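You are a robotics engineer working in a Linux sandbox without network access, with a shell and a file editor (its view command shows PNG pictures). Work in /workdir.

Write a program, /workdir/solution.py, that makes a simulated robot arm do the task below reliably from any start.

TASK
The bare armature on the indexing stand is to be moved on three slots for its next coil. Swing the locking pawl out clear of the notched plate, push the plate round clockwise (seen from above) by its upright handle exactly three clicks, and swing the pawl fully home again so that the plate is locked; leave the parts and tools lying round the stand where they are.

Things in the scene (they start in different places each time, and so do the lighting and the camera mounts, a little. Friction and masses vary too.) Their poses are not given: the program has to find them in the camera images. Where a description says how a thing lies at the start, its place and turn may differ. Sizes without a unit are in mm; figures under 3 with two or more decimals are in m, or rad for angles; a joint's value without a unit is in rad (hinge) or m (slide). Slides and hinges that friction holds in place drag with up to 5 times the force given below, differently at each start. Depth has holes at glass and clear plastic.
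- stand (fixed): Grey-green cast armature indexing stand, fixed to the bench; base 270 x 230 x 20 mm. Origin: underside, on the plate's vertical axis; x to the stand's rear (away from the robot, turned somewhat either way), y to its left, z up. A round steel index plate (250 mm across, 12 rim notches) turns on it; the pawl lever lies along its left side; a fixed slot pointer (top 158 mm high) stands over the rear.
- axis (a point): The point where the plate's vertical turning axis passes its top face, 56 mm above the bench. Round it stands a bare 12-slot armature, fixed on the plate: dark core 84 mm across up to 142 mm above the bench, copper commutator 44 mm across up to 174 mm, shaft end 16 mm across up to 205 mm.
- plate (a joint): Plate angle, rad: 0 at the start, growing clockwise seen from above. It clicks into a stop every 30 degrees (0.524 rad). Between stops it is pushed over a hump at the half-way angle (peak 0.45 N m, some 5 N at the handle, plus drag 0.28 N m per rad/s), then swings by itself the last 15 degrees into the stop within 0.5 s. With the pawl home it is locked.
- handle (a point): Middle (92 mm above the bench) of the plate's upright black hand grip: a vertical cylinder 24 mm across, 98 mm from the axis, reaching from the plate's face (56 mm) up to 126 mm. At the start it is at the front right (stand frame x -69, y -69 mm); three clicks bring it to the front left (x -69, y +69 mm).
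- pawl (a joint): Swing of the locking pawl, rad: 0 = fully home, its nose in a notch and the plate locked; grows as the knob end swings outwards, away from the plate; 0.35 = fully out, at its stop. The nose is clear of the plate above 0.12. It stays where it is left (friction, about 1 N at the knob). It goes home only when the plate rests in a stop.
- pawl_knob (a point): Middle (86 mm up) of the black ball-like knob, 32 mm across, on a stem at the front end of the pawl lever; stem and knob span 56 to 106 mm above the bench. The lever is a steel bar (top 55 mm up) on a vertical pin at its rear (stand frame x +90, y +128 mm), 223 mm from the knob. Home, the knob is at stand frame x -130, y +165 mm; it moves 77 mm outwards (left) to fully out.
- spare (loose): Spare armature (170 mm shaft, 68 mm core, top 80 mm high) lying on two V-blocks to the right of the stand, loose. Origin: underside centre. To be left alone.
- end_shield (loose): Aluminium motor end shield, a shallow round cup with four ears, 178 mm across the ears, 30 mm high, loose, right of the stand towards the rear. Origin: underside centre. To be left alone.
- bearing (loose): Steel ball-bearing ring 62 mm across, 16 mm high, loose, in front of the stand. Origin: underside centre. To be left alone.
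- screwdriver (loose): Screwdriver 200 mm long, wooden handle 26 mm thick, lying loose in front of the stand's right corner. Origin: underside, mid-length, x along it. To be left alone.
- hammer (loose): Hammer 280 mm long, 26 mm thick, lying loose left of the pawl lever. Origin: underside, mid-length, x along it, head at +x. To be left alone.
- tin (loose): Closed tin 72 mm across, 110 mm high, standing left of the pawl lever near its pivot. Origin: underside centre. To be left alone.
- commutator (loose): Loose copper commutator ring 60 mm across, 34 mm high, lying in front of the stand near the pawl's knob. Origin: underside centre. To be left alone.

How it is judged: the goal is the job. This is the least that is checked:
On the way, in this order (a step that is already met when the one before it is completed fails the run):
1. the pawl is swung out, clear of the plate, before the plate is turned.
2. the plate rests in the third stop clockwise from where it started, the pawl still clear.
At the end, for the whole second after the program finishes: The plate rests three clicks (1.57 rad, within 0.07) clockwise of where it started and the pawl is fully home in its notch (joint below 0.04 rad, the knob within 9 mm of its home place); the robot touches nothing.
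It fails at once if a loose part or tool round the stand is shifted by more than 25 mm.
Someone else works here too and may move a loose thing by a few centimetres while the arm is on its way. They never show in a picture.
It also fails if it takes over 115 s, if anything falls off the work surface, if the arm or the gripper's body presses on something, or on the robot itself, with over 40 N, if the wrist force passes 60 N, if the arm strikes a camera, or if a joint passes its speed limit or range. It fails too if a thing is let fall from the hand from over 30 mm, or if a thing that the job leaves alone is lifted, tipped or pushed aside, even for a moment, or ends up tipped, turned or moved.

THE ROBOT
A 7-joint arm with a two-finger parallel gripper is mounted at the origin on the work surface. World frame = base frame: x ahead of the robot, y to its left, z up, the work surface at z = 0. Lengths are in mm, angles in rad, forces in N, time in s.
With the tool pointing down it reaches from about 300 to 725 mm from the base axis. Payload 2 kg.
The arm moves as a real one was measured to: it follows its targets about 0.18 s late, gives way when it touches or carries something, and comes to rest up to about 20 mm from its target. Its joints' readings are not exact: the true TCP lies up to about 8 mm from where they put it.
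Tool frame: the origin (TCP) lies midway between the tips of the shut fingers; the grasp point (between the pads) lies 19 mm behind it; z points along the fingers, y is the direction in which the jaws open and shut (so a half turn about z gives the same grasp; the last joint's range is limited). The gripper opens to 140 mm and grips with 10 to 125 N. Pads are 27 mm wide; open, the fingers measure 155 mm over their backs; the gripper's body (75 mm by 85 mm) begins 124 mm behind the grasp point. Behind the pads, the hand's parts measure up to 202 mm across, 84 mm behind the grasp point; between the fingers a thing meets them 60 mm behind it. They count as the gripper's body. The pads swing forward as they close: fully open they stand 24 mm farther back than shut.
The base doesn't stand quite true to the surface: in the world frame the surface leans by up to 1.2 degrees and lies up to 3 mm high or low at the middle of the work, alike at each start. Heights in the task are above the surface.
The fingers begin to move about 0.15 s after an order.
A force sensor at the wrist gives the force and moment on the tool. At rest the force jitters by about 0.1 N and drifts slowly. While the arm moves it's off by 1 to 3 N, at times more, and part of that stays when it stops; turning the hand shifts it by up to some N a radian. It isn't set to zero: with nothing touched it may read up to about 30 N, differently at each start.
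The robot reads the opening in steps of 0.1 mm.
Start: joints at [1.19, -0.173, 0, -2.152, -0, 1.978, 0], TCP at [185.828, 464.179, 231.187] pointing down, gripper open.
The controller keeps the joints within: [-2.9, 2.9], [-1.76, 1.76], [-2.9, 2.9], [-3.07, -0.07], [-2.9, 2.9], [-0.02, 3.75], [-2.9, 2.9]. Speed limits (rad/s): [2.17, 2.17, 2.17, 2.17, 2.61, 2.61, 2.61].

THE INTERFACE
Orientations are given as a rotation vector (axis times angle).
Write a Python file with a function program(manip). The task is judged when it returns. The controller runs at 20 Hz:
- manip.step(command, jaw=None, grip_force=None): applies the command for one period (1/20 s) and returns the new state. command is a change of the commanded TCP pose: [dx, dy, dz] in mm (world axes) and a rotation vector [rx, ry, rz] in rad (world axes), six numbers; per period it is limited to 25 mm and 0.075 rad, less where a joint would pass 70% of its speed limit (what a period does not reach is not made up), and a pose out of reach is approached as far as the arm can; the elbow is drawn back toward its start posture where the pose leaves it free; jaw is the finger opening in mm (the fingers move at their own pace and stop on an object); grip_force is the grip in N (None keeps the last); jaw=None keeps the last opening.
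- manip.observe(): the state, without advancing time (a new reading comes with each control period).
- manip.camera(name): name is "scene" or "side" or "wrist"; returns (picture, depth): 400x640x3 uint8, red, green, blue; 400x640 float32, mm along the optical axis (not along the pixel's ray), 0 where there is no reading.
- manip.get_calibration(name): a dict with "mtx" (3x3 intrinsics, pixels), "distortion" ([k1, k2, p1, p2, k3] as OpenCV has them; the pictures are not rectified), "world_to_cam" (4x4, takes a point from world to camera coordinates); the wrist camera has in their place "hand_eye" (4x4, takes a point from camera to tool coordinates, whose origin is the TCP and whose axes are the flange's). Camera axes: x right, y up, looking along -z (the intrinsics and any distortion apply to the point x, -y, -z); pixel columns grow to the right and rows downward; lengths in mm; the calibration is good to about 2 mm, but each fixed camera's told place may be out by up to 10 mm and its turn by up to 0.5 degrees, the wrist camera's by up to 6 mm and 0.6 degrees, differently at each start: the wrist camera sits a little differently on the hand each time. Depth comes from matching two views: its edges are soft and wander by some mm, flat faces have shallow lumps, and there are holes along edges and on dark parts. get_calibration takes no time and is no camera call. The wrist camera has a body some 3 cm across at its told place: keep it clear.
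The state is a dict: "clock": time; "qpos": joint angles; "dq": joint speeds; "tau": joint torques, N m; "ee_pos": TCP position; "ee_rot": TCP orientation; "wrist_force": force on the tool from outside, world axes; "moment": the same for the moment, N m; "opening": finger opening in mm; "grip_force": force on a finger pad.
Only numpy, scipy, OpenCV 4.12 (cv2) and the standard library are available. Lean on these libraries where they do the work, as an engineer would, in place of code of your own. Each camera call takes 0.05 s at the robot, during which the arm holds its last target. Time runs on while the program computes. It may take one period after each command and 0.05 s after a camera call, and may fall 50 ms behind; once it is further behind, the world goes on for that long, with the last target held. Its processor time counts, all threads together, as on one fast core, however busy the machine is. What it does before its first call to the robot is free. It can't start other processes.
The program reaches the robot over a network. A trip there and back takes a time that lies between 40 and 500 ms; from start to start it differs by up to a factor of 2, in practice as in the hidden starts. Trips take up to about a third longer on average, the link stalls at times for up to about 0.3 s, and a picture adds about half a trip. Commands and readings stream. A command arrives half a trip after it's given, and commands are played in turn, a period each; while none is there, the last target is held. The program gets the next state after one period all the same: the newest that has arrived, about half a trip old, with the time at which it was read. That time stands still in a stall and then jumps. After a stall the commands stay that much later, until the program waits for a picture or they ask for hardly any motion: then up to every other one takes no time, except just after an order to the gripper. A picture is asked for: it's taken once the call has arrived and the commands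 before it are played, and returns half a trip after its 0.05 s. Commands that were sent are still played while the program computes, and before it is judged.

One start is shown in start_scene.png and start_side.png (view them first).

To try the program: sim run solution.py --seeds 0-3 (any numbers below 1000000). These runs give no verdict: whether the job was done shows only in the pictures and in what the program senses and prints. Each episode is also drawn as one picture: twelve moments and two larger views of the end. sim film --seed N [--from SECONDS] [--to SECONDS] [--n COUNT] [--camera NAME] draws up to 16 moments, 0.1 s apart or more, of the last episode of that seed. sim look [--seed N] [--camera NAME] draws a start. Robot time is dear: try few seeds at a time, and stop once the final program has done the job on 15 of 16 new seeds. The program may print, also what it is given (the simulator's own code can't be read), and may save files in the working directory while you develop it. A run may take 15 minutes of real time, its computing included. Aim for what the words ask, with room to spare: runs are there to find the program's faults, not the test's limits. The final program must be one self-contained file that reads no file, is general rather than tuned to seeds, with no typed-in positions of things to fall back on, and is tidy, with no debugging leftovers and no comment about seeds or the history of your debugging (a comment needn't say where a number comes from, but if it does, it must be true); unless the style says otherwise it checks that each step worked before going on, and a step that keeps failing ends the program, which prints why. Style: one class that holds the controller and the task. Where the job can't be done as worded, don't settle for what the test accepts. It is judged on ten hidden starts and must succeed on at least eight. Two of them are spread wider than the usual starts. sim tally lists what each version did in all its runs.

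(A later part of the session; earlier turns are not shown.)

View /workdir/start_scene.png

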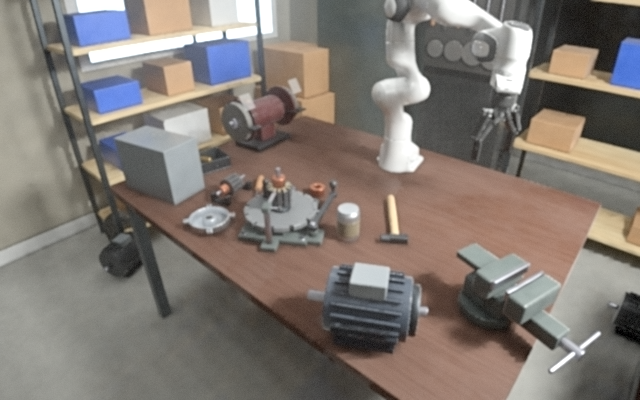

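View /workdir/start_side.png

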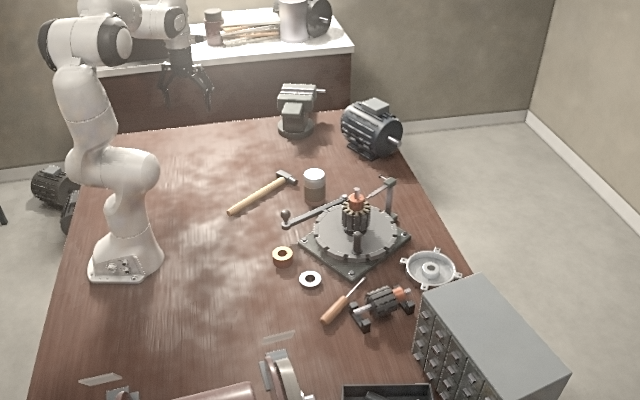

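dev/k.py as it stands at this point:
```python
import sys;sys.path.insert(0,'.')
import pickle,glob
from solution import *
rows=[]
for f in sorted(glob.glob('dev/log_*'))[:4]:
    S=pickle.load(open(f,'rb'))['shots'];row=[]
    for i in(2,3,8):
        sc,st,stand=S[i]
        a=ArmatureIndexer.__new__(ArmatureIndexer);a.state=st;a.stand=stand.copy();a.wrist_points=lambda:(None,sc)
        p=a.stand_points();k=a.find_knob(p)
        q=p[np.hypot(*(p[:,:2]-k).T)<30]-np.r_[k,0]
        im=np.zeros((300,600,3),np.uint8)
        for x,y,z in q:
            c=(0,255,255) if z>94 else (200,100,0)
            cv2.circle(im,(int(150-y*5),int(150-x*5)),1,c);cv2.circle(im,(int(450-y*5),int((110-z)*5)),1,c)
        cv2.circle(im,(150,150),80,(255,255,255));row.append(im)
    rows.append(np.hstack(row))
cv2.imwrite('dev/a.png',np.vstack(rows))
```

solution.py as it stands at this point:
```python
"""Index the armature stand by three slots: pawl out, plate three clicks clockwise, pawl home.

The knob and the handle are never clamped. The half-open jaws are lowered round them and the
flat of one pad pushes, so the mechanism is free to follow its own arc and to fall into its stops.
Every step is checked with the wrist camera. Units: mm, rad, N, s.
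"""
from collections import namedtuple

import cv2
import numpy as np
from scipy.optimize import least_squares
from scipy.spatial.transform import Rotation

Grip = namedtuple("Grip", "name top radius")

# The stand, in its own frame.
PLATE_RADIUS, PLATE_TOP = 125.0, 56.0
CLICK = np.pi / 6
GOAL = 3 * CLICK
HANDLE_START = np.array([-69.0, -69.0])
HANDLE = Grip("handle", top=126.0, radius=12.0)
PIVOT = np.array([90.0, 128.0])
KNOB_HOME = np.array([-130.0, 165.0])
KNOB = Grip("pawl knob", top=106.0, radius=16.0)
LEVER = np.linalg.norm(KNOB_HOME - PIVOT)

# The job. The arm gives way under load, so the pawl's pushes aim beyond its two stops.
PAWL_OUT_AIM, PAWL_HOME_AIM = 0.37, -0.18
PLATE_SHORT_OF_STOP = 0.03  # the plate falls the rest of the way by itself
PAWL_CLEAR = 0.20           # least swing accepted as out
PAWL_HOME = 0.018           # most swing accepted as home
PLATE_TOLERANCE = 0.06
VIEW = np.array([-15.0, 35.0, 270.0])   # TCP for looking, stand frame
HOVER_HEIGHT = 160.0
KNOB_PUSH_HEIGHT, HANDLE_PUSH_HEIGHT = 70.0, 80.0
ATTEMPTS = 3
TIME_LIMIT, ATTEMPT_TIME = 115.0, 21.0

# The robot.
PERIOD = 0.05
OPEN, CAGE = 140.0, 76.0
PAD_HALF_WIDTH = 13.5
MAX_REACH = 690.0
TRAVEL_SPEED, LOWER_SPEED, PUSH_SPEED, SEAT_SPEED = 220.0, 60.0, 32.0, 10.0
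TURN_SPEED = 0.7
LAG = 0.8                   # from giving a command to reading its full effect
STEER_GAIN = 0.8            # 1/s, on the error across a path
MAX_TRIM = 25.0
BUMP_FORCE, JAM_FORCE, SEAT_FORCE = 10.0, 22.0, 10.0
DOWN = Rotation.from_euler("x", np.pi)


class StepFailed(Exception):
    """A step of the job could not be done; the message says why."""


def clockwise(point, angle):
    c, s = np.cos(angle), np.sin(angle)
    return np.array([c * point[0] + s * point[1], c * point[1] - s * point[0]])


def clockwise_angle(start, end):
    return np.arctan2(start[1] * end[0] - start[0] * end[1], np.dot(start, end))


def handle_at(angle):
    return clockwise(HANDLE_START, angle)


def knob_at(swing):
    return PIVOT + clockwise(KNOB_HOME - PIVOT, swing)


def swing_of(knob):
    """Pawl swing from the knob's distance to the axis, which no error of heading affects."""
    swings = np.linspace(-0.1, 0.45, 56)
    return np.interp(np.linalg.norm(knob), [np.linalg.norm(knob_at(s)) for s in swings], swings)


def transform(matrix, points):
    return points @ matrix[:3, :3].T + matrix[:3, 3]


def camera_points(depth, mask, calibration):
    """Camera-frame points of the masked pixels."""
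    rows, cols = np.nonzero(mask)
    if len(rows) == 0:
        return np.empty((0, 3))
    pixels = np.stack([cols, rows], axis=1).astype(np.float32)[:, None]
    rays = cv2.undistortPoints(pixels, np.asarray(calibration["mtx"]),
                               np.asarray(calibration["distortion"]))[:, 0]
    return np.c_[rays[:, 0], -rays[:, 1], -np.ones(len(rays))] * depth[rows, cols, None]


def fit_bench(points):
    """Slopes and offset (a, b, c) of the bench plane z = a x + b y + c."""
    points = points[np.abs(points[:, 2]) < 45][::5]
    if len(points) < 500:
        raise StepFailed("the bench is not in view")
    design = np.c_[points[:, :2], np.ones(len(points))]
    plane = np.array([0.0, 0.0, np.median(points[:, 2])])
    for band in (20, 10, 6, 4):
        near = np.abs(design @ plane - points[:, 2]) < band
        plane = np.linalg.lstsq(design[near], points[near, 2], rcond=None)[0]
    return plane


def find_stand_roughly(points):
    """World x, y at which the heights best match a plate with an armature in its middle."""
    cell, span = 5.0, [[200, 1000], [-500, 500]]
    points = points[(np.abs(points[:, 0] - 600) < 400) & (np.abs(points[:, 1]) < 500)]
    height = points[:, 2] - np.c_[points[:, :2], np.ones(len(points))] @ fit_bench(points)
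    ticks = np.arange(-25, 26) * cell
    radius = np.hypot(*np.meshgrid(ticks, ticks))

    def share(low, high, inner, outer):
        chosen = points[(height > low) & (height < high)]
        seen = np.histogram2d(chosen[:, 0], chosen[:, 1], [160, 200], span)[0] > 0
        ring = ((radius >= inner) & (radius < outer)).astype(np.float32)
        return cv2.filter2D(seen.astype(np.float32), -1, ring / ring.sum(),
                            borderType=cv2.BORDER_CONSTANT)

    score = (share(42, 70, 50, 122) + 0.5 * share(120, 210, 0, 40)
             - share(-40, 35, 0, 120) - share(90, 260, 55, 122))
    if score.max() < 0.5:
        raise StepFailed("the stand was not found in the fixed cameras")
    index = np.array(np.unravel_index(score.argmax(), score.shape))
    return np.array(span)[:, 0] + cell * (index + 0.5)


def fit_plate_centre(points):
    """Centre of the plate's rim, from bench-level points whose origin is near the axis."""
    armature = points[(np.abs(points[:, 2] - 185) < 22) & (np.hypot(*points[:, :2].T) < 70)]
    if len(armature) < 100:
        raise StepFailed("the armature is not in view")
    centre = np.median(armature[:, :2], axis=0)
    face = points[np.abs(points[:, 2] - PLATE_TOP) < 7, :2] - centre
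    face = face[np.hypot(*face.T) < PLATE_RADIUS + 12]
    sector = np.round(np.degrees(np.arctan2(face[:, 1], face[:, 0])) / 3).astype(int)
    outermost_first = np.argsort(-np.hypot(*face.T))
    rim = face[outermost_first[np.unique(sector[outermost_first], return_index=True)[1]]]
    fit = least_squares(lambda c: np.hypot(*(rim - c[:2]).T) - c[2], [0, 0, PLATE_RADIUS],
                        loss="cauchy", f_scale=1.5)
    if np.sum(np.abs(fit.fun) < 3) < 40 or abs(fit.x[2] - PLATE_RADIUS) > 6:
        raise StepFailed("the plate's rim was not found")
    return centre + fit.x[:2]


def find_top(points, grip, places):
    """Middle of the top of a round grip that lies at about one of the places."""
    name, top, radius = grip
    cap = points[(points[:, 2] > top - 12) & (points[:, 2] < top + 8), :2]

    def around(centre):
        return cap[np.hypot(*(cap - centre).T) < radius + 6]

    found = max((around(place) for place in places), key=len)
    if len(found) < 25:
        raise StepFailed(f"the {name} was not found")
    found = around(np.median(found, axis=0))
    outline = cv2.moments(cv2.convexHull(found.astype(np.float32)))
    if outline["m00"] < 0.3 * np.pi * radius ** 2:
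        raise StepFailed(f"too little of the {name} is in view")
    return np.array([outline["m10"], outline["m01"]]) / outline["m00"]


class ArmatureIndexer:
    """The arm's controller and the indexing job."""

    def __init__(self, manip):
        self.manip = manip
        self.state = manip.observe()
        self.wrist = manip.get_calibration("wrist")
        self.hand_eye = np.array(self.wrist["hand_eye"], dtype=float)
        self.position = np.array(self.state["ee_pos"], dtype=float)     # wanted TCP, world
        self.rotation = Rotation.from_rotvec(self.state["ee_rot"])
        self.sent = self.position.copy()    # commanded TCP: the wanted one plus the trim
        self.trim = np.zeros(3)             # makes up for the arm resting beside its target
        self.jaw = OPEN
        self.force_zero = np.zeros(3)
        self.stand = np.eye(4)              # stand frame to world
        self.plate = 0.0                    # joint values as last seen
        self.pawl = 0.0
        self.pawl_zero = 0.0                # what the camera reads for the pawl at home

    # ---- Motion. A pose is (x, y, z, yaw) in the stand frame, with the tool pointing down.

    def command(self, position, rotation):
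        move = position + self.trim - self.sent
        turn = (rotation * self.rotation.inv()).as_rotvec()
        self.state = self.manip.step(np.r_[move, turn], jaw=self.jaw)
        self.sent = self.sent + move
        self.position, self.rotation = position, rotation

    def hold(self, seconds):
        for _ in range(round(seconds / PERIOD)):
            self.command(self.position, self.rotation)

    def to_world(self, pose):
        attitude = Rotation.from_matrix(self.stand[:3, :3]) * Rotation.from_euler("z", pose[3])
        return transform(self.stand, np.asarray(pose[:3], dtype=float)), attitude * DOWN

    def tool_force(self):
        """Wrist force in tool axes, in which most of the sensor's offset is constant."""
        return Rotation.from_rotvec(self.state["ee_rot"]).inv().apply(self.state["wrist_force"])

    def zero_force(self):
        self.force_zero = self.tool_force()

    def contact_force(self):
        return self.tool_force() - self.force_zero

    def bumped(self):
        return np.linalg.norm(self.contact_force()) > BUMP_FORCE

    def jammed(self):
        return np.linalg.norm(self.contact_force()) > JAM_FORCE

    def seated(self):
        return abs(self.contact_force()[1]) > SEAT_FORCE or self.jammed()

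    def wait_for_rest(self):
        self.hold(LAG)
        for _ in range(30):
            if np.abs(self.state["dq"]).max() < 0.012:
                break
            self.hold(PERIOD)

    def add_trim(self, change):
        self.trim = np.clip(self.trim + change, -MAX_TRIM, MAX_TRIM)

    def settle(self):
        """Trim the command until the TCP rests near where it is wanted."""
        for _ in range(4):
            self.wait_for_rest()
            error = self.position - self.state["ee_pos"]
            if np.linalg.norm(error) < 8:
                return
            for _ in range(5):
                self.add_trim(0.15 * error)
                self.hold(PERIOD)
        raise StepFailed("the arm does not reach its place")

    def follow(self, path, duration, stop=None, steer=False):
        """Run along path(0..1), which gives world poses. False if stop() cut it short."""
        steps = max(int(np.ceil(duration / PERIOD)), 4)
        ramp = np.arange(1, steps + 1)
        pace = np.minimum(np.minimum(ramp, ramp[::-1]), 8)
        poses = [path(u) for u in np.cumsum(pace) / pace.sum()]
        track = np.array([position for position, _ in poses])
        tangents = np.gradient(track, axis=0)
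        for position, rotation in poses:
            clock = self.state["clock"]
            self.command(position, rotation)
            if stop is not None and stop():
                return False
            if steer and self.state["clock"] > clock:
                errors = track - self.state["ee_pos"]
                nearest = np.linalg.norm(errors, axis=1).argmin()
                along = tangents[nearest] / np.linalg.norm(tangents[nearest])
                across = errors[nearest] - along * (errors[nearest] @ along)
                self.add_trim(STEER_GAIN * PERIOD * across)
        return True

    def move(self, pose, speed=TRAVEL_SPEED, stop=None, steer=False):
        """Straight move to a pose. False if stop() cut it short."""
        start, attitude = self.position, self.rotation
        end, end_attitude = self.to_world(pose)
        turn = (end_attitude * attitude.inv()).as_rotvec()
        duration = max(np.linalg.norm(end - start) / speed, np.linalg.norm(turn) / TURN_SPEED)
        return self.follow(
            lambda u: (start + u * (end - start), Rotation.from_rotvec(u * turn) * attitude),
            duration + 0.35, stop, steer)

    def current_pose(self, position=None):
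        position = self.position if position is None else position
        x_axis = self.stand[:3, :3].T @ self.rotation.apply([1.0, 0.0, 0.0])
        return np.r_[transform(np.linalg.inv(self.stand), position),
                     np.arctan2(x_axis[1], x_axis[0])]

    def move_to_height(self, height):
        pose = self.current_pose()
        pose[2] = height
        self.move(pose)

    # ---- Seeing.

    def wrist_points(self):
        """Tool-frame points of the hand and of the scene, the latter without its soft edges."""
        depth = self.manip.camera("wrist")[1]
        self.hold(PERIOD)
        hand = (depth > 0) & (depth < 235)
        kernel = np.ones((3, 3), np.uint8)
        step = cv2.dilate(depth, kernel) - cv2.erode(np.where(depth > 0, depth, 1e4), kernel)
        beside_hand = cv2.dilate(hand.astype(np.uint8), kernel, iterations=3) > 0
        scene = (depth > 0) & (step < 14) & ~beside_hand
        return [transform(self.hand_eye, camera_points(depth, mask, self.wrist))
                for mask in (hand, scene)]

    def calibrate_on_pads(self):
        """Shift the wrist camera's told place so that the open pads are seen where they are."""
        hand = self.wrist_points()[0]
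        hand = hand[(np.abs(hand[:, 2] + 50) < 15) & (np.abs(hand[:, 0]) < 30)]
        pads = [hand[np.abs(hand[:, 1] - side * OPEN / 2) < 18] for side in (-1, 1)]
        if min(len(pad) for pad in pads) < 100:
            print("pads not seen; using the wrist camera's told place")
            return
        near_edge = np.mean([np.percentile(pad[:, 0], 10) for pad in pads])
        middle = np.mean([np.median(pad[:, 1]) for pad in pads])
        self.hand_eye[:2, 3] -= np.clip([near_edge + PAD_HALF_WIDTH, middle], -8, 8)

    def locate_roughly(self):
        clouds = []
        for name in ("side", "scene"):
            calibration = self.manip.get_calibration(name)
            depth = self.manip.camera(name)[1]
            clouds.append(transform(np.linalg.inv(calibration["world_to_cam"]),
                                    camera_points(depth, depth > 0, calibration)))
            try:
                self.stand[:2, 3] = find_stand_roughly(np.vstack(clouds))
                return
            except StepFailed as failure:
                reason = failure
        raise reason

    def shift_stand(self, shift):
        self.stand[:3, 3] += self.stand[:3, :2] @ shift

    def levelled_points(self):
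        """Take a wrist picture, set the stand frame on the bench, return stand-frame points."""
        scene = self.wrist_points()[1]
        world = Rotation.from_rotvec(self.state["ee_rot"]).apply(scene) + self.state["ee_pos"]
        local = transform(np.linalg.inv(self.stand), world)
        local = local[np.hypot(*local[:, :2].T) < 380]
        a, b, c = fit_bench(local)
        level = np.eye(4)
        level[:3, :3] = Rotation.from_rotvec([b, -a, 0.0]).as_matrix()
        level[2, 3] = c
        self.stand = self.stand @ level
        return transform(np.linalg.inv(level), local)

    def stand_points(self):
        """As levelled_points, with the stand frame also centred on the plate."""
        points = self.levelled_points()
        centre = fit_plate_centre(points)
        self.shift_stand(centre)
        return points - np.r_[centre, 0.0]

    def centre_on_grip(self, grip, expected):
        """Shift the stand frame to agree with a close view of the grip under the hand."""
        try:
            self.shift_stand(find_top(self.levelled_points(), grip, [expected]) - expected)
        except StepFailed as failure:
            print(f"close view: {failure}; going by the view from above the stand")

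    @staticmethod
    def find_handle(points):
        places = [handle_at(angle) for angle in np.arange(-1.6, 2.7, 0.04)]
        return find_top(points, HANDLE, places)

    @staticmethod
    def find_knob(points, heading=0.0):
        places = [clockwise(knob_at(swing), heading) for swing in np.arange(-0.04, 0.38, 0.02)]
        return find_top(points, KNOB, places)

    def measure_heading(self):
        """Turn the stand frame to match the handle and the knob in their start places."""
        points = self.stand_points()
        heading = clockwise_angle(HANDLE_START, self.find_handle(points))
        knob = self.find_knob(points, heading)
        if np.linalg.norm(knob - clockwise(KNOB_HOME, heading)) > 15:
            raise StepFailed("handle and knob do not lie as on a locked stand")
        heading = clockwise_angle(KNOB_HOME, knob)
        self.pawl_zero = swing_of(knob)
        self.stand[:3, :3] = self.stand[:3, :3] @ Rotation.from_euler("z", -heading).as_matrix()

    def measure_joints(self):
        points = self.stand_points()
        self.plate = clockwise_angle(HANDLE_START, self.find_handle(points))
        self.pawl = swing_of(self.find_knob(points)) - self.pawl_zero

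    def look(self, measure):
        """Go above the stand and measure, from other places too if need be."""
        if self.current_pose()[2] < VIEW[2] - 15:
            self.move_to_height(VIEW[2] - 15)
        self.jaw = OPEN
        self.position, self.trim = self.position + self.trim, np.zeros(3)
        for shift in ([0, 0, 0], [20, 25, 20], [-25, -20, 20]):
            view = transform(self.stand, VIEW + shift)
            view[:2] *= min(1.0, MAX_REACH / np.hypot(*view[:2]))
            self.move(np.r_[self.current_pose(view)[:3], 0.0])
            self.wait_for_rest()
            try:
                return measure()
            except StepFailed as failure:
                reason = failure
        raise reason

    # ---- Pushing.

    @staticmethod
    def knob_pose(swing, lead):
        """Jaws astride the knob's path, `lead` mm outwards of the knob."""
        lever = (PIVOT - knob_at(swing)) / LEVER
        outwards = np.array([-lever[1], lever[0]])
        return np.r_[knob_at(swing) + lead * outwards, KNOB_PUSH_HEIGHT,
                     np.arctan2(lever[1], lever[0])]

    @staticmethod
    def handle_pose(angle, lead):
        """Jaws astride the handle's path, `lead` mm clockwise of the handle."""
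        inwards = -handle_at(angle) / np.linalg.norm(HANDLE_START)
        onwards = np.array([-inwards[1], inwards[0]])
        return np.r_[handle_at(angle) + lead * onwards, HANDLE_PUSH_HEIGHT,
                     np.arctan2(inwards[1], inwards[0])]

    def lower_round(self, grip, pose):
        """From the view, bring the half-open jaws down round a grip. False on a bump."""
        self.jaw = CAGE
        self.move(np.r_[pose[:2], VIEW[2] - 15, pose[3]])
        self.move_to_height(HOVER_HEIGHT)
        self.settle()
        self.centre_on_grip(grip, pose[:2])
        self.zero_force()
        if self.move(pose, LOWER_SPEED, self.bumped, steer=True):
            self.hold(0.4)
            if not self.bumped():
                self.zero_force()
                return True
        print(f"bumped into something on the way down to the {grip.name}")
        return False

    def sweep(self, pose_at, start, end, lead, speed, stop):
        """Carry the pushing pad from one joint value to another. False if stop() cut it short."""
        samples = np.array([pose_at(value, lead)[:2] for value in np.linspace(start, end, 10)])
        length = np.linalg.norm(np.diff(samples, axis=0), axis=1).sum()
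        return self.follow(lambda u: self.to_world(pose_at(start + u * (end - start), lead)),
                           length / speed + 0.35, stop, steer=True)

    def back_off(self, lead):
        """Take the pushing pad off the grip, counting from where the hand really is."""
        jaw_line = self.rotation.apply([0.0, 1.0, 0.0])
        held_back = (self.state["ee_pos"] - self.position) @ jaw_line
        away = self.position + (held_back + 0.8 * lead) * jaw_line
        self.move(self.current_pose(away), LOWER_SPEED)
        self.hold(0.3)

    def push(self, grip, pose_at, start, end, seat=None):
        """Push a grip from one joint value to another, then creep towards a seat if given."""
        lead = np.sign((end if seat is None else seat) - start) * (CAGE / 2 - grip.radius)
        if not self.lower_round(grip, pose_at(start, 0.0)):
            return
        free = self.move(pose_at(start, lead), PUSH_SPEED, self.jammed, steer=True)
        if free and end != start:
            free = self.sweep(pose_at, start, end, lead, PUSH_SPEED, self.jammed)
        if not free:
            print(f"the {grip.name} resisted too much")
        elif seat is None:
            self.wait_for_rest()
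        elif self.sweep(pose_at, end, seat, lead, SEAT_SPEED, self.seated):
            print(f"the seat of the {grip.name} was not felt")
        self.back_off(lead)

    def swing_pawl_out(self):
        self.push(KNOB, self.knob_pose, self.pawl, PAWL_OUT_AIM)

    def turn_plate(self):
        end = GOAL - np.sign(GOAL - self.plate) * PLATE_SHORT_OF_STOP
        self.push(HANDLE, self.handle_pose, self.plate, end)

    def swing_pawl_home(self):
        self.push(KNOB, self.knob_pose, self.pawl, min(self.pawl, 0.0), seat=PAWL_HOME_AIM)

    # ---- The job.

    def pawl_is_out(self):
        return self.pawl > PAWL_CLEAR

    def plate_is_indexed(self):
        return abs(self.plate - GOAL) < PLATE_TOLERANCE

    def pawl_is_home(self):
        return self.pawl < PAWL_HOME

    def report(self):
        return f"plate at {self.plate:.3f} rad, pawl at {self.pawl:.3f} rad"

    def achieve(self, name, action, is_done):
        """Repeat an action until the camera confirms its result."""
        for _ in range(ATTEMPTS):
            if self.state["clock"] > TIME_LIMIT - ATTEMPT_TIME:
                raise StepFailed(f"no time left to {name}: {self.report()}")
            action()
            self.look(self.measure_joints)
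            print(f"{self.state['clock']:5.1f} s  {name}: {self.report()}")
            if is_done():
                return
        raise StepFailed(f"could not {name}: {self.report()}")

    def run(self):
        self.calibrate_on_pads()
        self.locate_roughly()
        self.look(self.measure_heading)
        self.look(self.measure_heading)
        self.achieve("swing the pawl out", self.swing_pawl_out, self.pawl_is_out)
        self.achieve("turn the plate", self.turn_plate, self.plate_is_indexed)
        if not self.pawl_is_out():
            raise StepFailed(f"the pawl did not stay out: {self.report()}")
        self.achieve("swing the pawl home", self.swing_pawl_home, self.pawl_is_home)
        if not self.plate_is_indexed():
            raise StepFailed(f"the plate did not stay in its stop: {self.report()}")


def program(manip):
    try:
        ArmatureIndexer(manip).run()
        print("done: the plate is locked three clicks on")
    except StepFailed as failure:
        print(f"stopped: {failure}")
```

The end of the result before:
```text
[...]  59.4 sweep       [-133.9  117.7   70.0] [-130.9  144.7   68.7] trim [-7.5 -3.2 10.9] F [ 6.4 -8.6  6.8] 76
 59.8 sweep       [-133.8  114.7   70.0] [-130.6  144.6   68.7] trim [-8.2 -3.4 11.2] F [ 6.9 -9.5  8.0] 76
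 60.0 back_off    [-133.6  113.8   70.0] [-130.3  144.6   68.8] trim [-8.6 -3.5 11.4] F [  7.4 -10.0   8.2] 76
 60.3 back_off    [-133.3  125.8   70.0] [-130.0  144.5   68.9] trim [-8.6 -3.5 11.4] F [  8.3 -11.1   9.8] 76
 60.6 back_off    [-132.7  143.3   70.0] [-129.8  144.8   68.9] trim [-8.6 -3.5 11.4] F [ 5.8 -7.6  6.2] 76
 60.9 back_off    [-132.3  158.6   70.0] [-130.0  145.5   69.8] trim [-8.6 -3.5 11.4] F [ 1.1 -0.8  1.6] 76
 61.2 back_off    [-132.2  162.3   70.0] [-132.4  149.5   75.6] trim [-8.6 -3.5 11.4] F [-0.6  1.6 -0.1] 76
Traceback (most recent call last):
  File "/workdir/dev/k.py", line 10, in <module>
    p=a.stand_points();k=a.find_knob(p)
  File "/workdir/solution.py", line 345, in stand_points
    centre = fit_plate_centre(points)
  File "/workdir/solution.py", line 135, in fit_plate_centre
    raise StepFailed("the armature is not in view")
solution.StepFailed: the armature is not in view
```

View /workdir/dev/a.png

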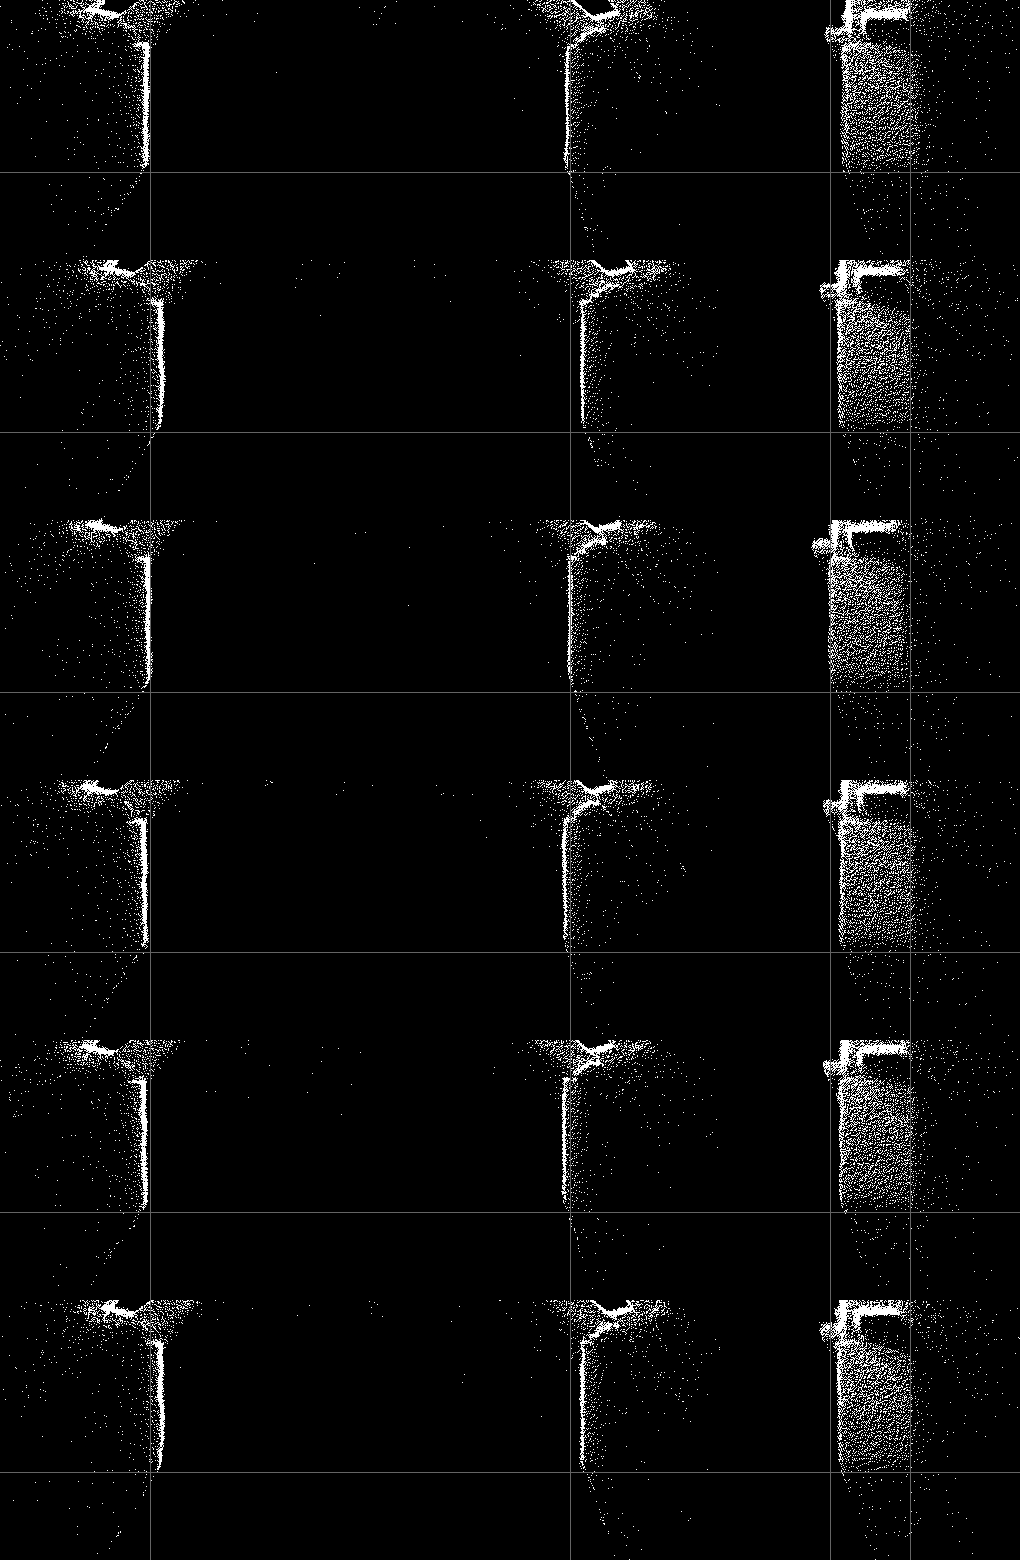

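```bash
cd /workdir; sed -i 's/for i in(2,3,8)/for i in(2,4,8)/' dev/k.py; python3 dev/k.py
```

View /workdir/dev/a.png

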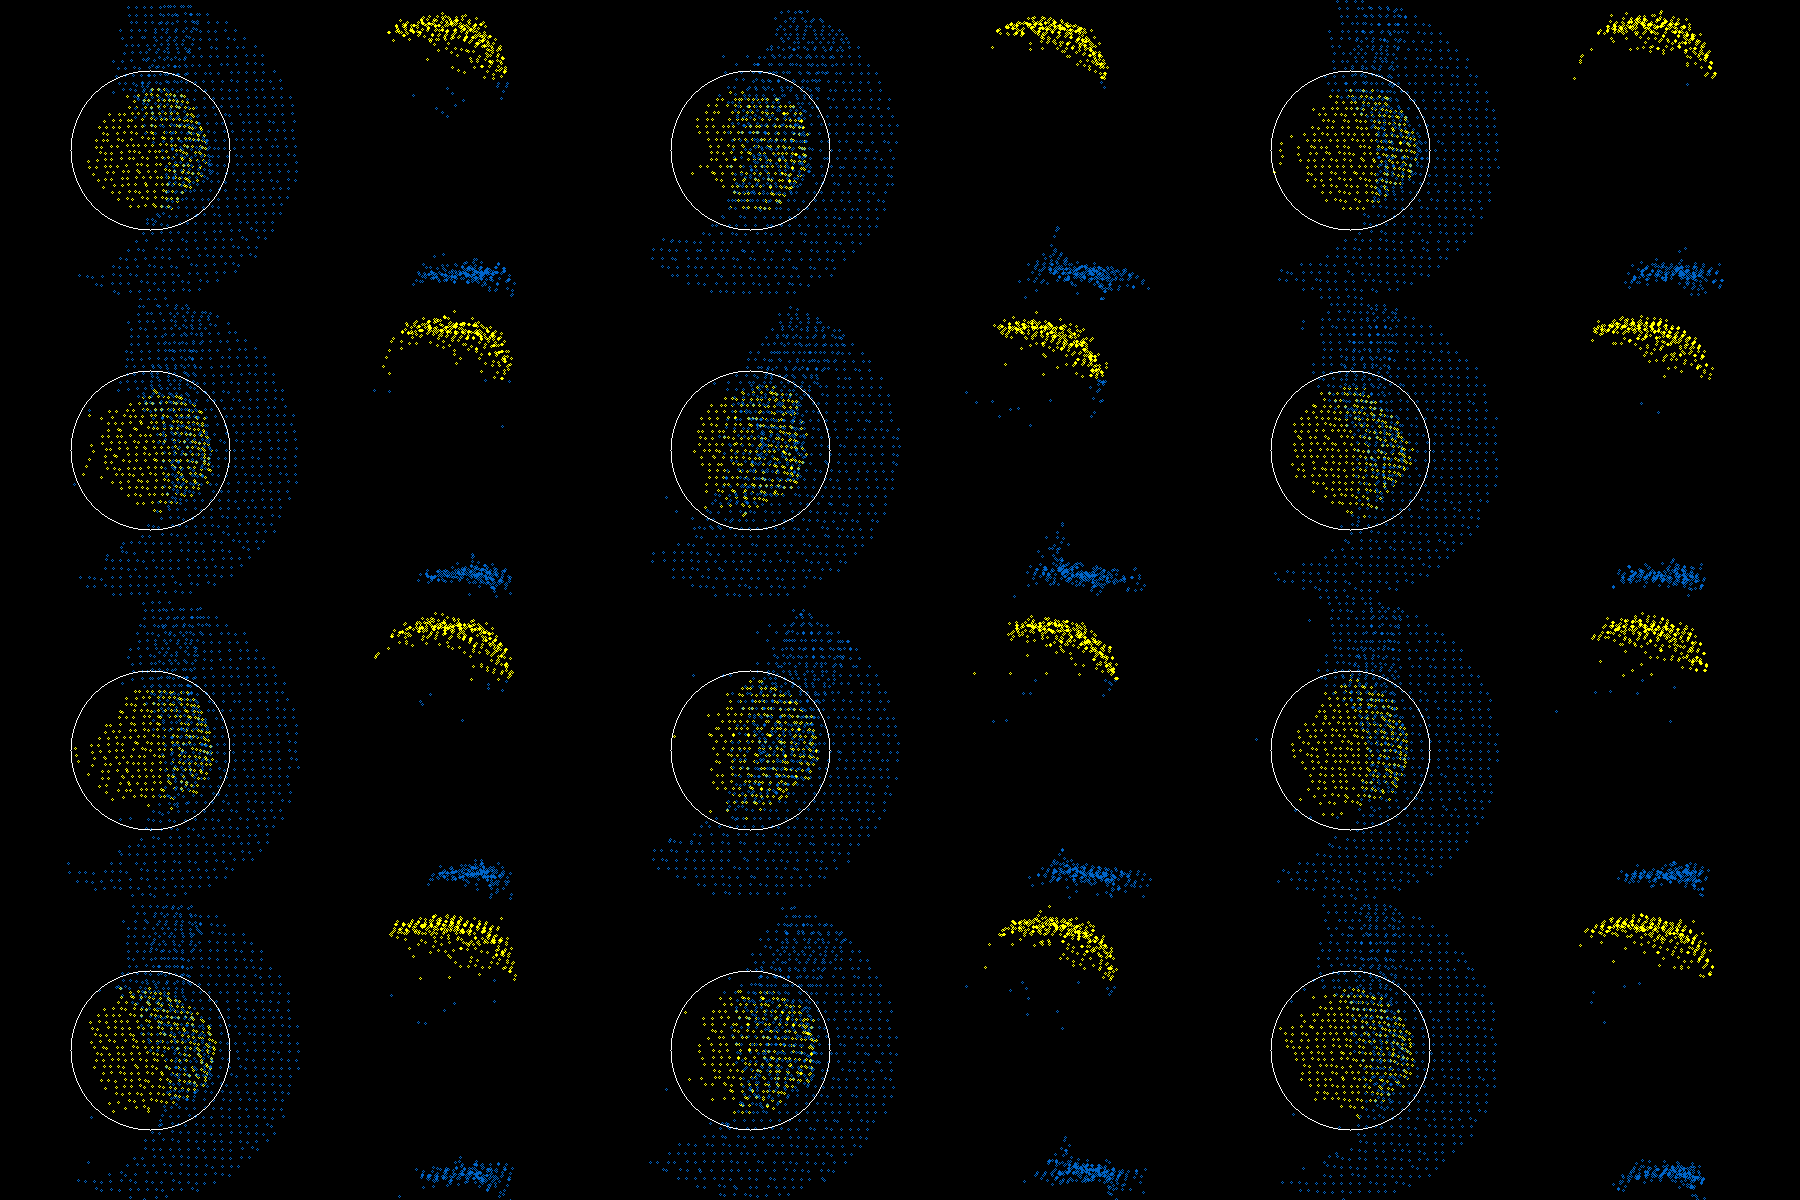

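```bash
cd /workdir; cat > dev/k2.py <<'E'
import sys;sys.path.insert(0,'.')
import pickle,glob
from solution import *
np.set_printoptions(precision=3,suppress=True,linewidth=200)
for f in sorted(glob.glob('dev/log_*')):
    S=pickle.load(open(f,'rb'))['shots'];out=[]
    for i in(1,2,8,4,6):
        sc,st,stand=S[i]
        a=ArmatureIndexer.__new__(ArmatureIndexer);a.state=st;a.stand=S[2 if i==1 else i][2].copy();a.wrist_points=lambda:(None,sc)
        p=a.stand_points();k=a.find_knob(p)
        q=p[(np.hypot(*(p[:,:2]-k).T)<20)&(p[:,2]>92)]
        r=[swing_of(k),swing_of(np.median(q[:,:2],0))]
        for e in(1,1.25):
            F=least_squares(lambda c:np.linalg.norm((q-c)/[1,1,e],axis=1)-16,np.r_[k,88],loss='soft_l1',f_scale=.7)
            r+=[swing_of(F.x[:2]),F.x[2],np.median(abs(F.fun))]
        r.append(clockwise_angle(HANDLE_START,a.find_handle(p))-clockwise_angle(KNOB_HOME,F.x[:2]))
        out.append(r)
    print(f);print(np.array(out))
E
python3 dev/k2.py
```

```text
dev/log_609_-81.pkl
[[-0.017 -0.031 -0.007 90.129  0.562 -0.01  86.627  0.524  0.008]
 [-0.028 -0.039 -0.007 90.133  0.555 -0.011 86.567  0.461 -0.009]
 [-0.011 -0.027 -0.002 90.279  0.512 -0.005 86.772  0.464  1.566]
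 [ 0.289  0.271  0.31  90.036  0.624  0.305 86.389  0.546 -0.216]
 [ 0.28   0.266  0.304 90.044  0.588  0.299 86.46   0.562  1.332]]
dev/log_613_89.pkl
[[-0.019 -0.035 -0.008 90.093  0.551 -0.012 86.656  0.522  0.01 ]
 [-0.015 -0.031 -0.005 89.811  0.583 -0.008 86.286  0.488  0.011]
 [-0.023 -0.03  -0.002 89.99   0.547 -0.007 86.41   0.519  1.564]
 [ 0.306  0.29   0.334 89.663  0.552  0.328 86.066  0.542 -0.243]
 [ 0.301  0.289  0.333 89.923  0.551  0.327 86.27   0.46   1.322]]
dev/log_659_-114.pkl
[[-0.025 -0.036 -0.008 90.277  0.633 -0.012 86.705  0.629  0.004]
 [-0.014 -0.027 -0.004 89.972  0.556 -0.006 86.509  0.524  0.01 ]
 [-0.014 -0.025 -0.    89.846  0.54  -0.004 86.312  0.506  1.567]
 [ 0.315  0.288  0.323 89.976  0.639  0.319 86.403  0.615 -0.226]
 [ 0.298  0.284  0.326 90.005  0.529  0.32  86.399  0.51   1.335]]
dev/log_671_-41.pkl
[[-0.009 -0.027 -0.003 90.321  0.555 -0.006 86.871  0.564  0.008]
 [-0.019 -0.03  -0.005 90.407  0.625 -0.008 86.924  0.533 -0.001]
 [-0.014 -0.025  0.004 90.43   0.486 -0.    86.902  0.47   1.566]
 [ 0.281  0.261  0.292 90.359  0.584  0.289 86.84   0.514 -0.205]
 [ 0.282  0.26   0.289 90.382  0.624  0.285 86.938  0.636  1.35 ]]
```

```bash
cd /workdir; python3 - <<'E'
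s=open('solution.py').read()
def rep(a,b):
    global s
    assert s.count(a)==1,a
    s=s.replace(a,b)
def between(a,b,new):
    global s
    i=s.index(a);j=s.index(b,i);s=s[:i]+new+s[j:]
rep('"name top radius"','"name top radius is_ball"')
rep('radius=12.0)','radius=12.0, is_ball=False)')
rep('radius=16.0)','radius=16.0, is_ball=True)')
between("def find_top(","class ArmatureIndexer",'''def find_top(points, grip, places):
    """Middle of the top of a round grip that lies at about one of the places."""
    cap = points[(points[:, 2] > grip.top - 13) & (points[:, 2] < grip.top + 8)]

    def around(centre):
        return cap[np.hypot(*(cap[:, :2] - centre).T) < grip.radius + 6]

    found = max((around(place) for place in places), key=len)
    if len(found) < 25:
        raise StepFailed(f"the {grip.name} was not found")
    found = around(np.median(found[:, :2], axis=0))
    outline = cv2.moments(cv2.convexHull(found[:, :2].astype(np.float32)))
    if outline["m00"] < 0.3 * np.pi * grip.radius ** 2:
        raise StepFailed(f"too little of the {grip.name} is in view")
    middle = np.array([outline["m10"], outline["m01"]]) / outline["m00"]
    if not grip.is_ball:
        return middle
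    return least_squares(lambda c: np.linalg.norm(found - c, axis=1) - grip.radius,
                         np.r_[middle, grip.top - grip.radius], loss="soft_l1", f_scale=0.7).x[:2]


''')
rep("""    sector = np.round""","""    if len(face) < 1000:
        raise StepFailed("the plate is not in view")
    sector = np.round""")
rep("""                self.add_trim(STEER_GAIN * PERIOD * across)""","""                excess = across - np.clip(across, -STEER_DEAD_BAND, STEER_DEAD_BAND)
                self.add_trim(STEER_GAIN * PERIOD * excess)""")
rep("MAX_TRIM = 25.0","STEER_DEAD_BAND = 2.0       # keeps the steering from hunting against the joints' friction\nMAX_TRIM = 25.0")
rep("lead, speed, stop):","lead, speed, stop, steer):")
rep("0.35, stop, steer=True)","0.35, stop, steer)")
rep("lead, PUSH_SPEED, self.jammed)","lead, PUSH_SPEED, self.jammed, steer=True)")
rep("""        elif self.sweep(pose_at, end, seat, lead, SEAT_SPEED, self.seated):
            print(f"the seat of the {grip.name} was not felt")
""","""        else:
            self.sweep(pose_at, end, seat, lead, SEAT_SPEED, self.seated, steer=False)
""")
between("    @staticmethod\n    def find_knob","    def measure_joints",'''    @staticmethod
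    def find_knob(points):
        return find_top(points, KNOB, [knob_at(swing) for swing in np.arange(-0.06, 0.38, 0.02)])

    def turn_stand(self, heading):
        self.stand[:3, :3] = self.stand[:3, :3] @ Rotation.from_euler("z", -heading).as_matrix()

    def align_with_handle(self):
        """Turn the stand frame so that the handle lies at its start place."""
        self.turn_stand(clockwise_angle(HANDLE_START, self.find_handle(self.stand_points())))

    def align_with_knob(self):
        """Refine the stand frame's turn on the knob, which lies farther from the axis."""
        knob = self.find_knob(self.stand_points())
        if np.linalg.norm(knob - KNOB_HOME) > 18:
            raise StepFailed("handle and knob do not lie as on a locked stand")
        self.pawl_zero = swing_of(knob)
        self.turn_stand(clockwise_angle(KNOB_HOME, knob))

''')
rep("""        self.look(self.measure_heading)
        self.look(self.measure_heading)
""","""        self.look(self.align_with_handle)
        self.look(self.align_with_knob)
""")
open('solution.py','w').write(s)
E
cat > dev/stats.py <<'E'
import sys;sys.path.insert(0,'.')
import pickle,glob
from solution import *
for f in sorted(glob.glob('dev/log_*')):
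    D=pickle.load(open(f,'rb'));L=D['log']
    E=np.array([l[3] for l in L]);tag=np.array([l[1] for l in L]);q=np.array([l[6] for l in L]);tr=np.array([l[4] for l in L])
    r=np.hypot(*E[:,:2].T);low=E[:,2]<100
    h=low&(r<130)&(tag=='sweep');k=low&(r>150)
    kr=np.hypot(*(E[k&(tag=='sweep'),:2]-PIVOT).T)-224.2
    ang=np.degrees(max(clockwise_angle(HANDLE_START,e[:2]) for e in E[low&(r<130)]))-14.9
    sc,st,stand=D['shots'][4];a=ArmatureIndexer.__new__(ArmatureIndexer);a.state=st;a.stand=stand.copy();a.wrist_points=lambda:(None,sc)
    p=a.stand_points();t=p[(abs(p[:,2]-110)<8)&(p[:,1]>170)&(p[:,0]>-60)&(p[:,0]<200)]
    print(f[8:-4].ljust(10),'handle radial %.1f %.1f'%(r[h].min()-101,r[h].max()-101),'end deg %.0f'%ang,'knob radial %.1f %.1f'%(kr.min(),kr.max()),'zmin %.0f'%E[low,2].min(),'trim %.0f'%abs(tr).max(),'q4max %.2f q7 %.2f %.2f'%(q[:,3].max(),q[:,6].min(),q[:,6].max()),'tin',np.median(t[:,:2],0).round() if len(t) else None)
E
python3 dev/stats.py; rm dev/log*; cat solution.py dev/hook.py > dev/run.py; sim run dev/run.py --seeds 6-9;python3 dev/stats.py
```

```text
609_-81    handle radial -4.9 7.8 end deg 81 knob radial -3.2 4.7 zmin 64 trim 9 q4max -1.74 q7 -0.87 0.99 tin [ 44. 252.]
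613_89     handle radial -5.7 4.3 end deg 81 knob radial -3.5 4.0 zmin 63 trim 8 q4max -1.58 q7 -0.58 1.22 tin None
659_-114   handle radial -5.3 7.7 end deg 81 knob radial -4.2 5.5 zmin 64 trim 9 q4max -1.51 q7 -0.85 0.96 tin None
671_-41    handle radial -6.3 0.7 end deg 83 knob radial -3.8 -0.3 zmin 65 trim 11 q4max -1.49 q7 -1.35 0.46 tin [105. 213.]
seed 6: ran (71.63 s)
  peaks (forces smoothed over 0.04 s; joint_speed as a share of its limit): {'wrist_N': 9.52, 'joint_speed': 0.37}
  printed:
       close pawl knob [1.1 4.1 1.7]
     29.7 s  swing the pawl out: plate at 0.002 rad, pawl at 0.308 rad
       close handle [-2.3 -0.9 -1.1]
     51.3 s  turn the plate: plate at 1.572 rad, pawl at 0.311 rad
       close pawl knob [1.8 4.7 2.1]
     70.0 s  swing the pawl home: plate at 1.560 rad, pawl at -0.002 rad
    stand [582. -12.] yaw 0.0 pawl0 -0.011 cal [-1.2  1.9]
    done: the plate is locked three clicks on
seed 7: ran (69.61 s)
  peaks (forces smoothed over 0.04 s; joint_speed as a share of its limit): {'wrist_N': 11.84, 'joint_speed': 0.4}
  printed:
       close pawl knob [1.7 2.3 1.5]
     29.4 s  swing the pawl out: plate at 0.003 rad, pawl at 0.320 rad
       close handle [-4.1 -0.7 -0. ]
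     47.9 s  turn the plate: plate at 1.558 rad, pawl at 0.327 rad
       close pawl knob [2.  1.6 1.7]
     67.9 s  swing the pawl home: plate at 1.555 rad, pawl at -0.002 rad
    stand [ 679. -112.] yaw 24.0 pawl0 -0.007 cal [-1.2 -1.4]
    done: the plate is locked three clicks on
seed 8: ran (72.93 s)
  peaks (forces smoothed over 0.04 s; joint_speed as a share of its limit): {'wrist_N': 15.67, 'joint_speed': 0.35}
  printed:
       close pawl knob [0.1 2.1 1. ]
     30.6 s  swing the pawl out: plate at 0.015 rad, pawl at 0.351 rad
       close handle [-1.  -1.1  0.2]
     50.7 s  turn the plate: plate at 1.565 rad, pawl at 0.344 rad
       close pawl knob [1.3 3.5 1.1]
     71.3 s  swing the pawl home: plate at 1.560 rad, pawl at -0.002 rad
    stand [605.  54.] yaw 19.0 pawl0 0.001 cal [-2.7 -1.7]
    done: the plate is locked three clicks on
seed 9: ran (73.7 s)
  peaks (forces smoothed over 0.04 s; joint_speed as a share of its limit): {'wrist_N': 11.78, 'joint_speed': 0.35}
  printed:
       close pawl knob [1.1 3.2 0.5]
     29.7 s  swing the pawl out: plate at 0.019 rad, pawl at 0.364 rad
       close handle [ 0.1 -3.4 -0.4]
     51.2 s  turn the plate: plate at 1.554 rad, pawl at 0.358 rad
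       close pawl knob [1.2 2.2 0.9]
     72.0 s  swing the pawl home: plate at 1.553 rad, pawl at 0.002 rad
    stand [544.  -6.] yaw 4.0 pawl0 -0.008 cal [-0.8  2.7]
    done: the plate is locked three clicks on
seed 6 drawn, picture: /workdir/pics/film_16_6.png
seed 7 drawn, picture: /workdir/pics/film_16_7.png
seed 8 drawn, picture: /workdir/pics/film_16_8.png
seed 9 drawn, picture: /workdir/pics/film_16_9.png
4 run
544_-6     handle radial -5.7 3.9 end deg 85 knob radial -2.4 6.3 zmin 64 trim 6 q4max -2.02 q7 -0.98 0.96 tin [ 39. 250.]
582_-12    handle radial -5.6 4.4 end deg 85 knob radial -0.9 6.9 zmin 64 trim 6 q4max -1.86 q7 -0.93 1.00 tin [100. 208.]
605_54     handle radial -7.8 2.4 end deg 85 knob radial -4.5 6.0 zmin 64 trim 6 q4max -1.79 q7 -1.14 0.75 tin [ 36. 238.]
679_-112   handle radial -7.2 -1.1 end deg 86 knob radial -3.3 0.5 zmin 65 trim 5 q4max -1.46 q7 -1.50 0.27 tin None
```

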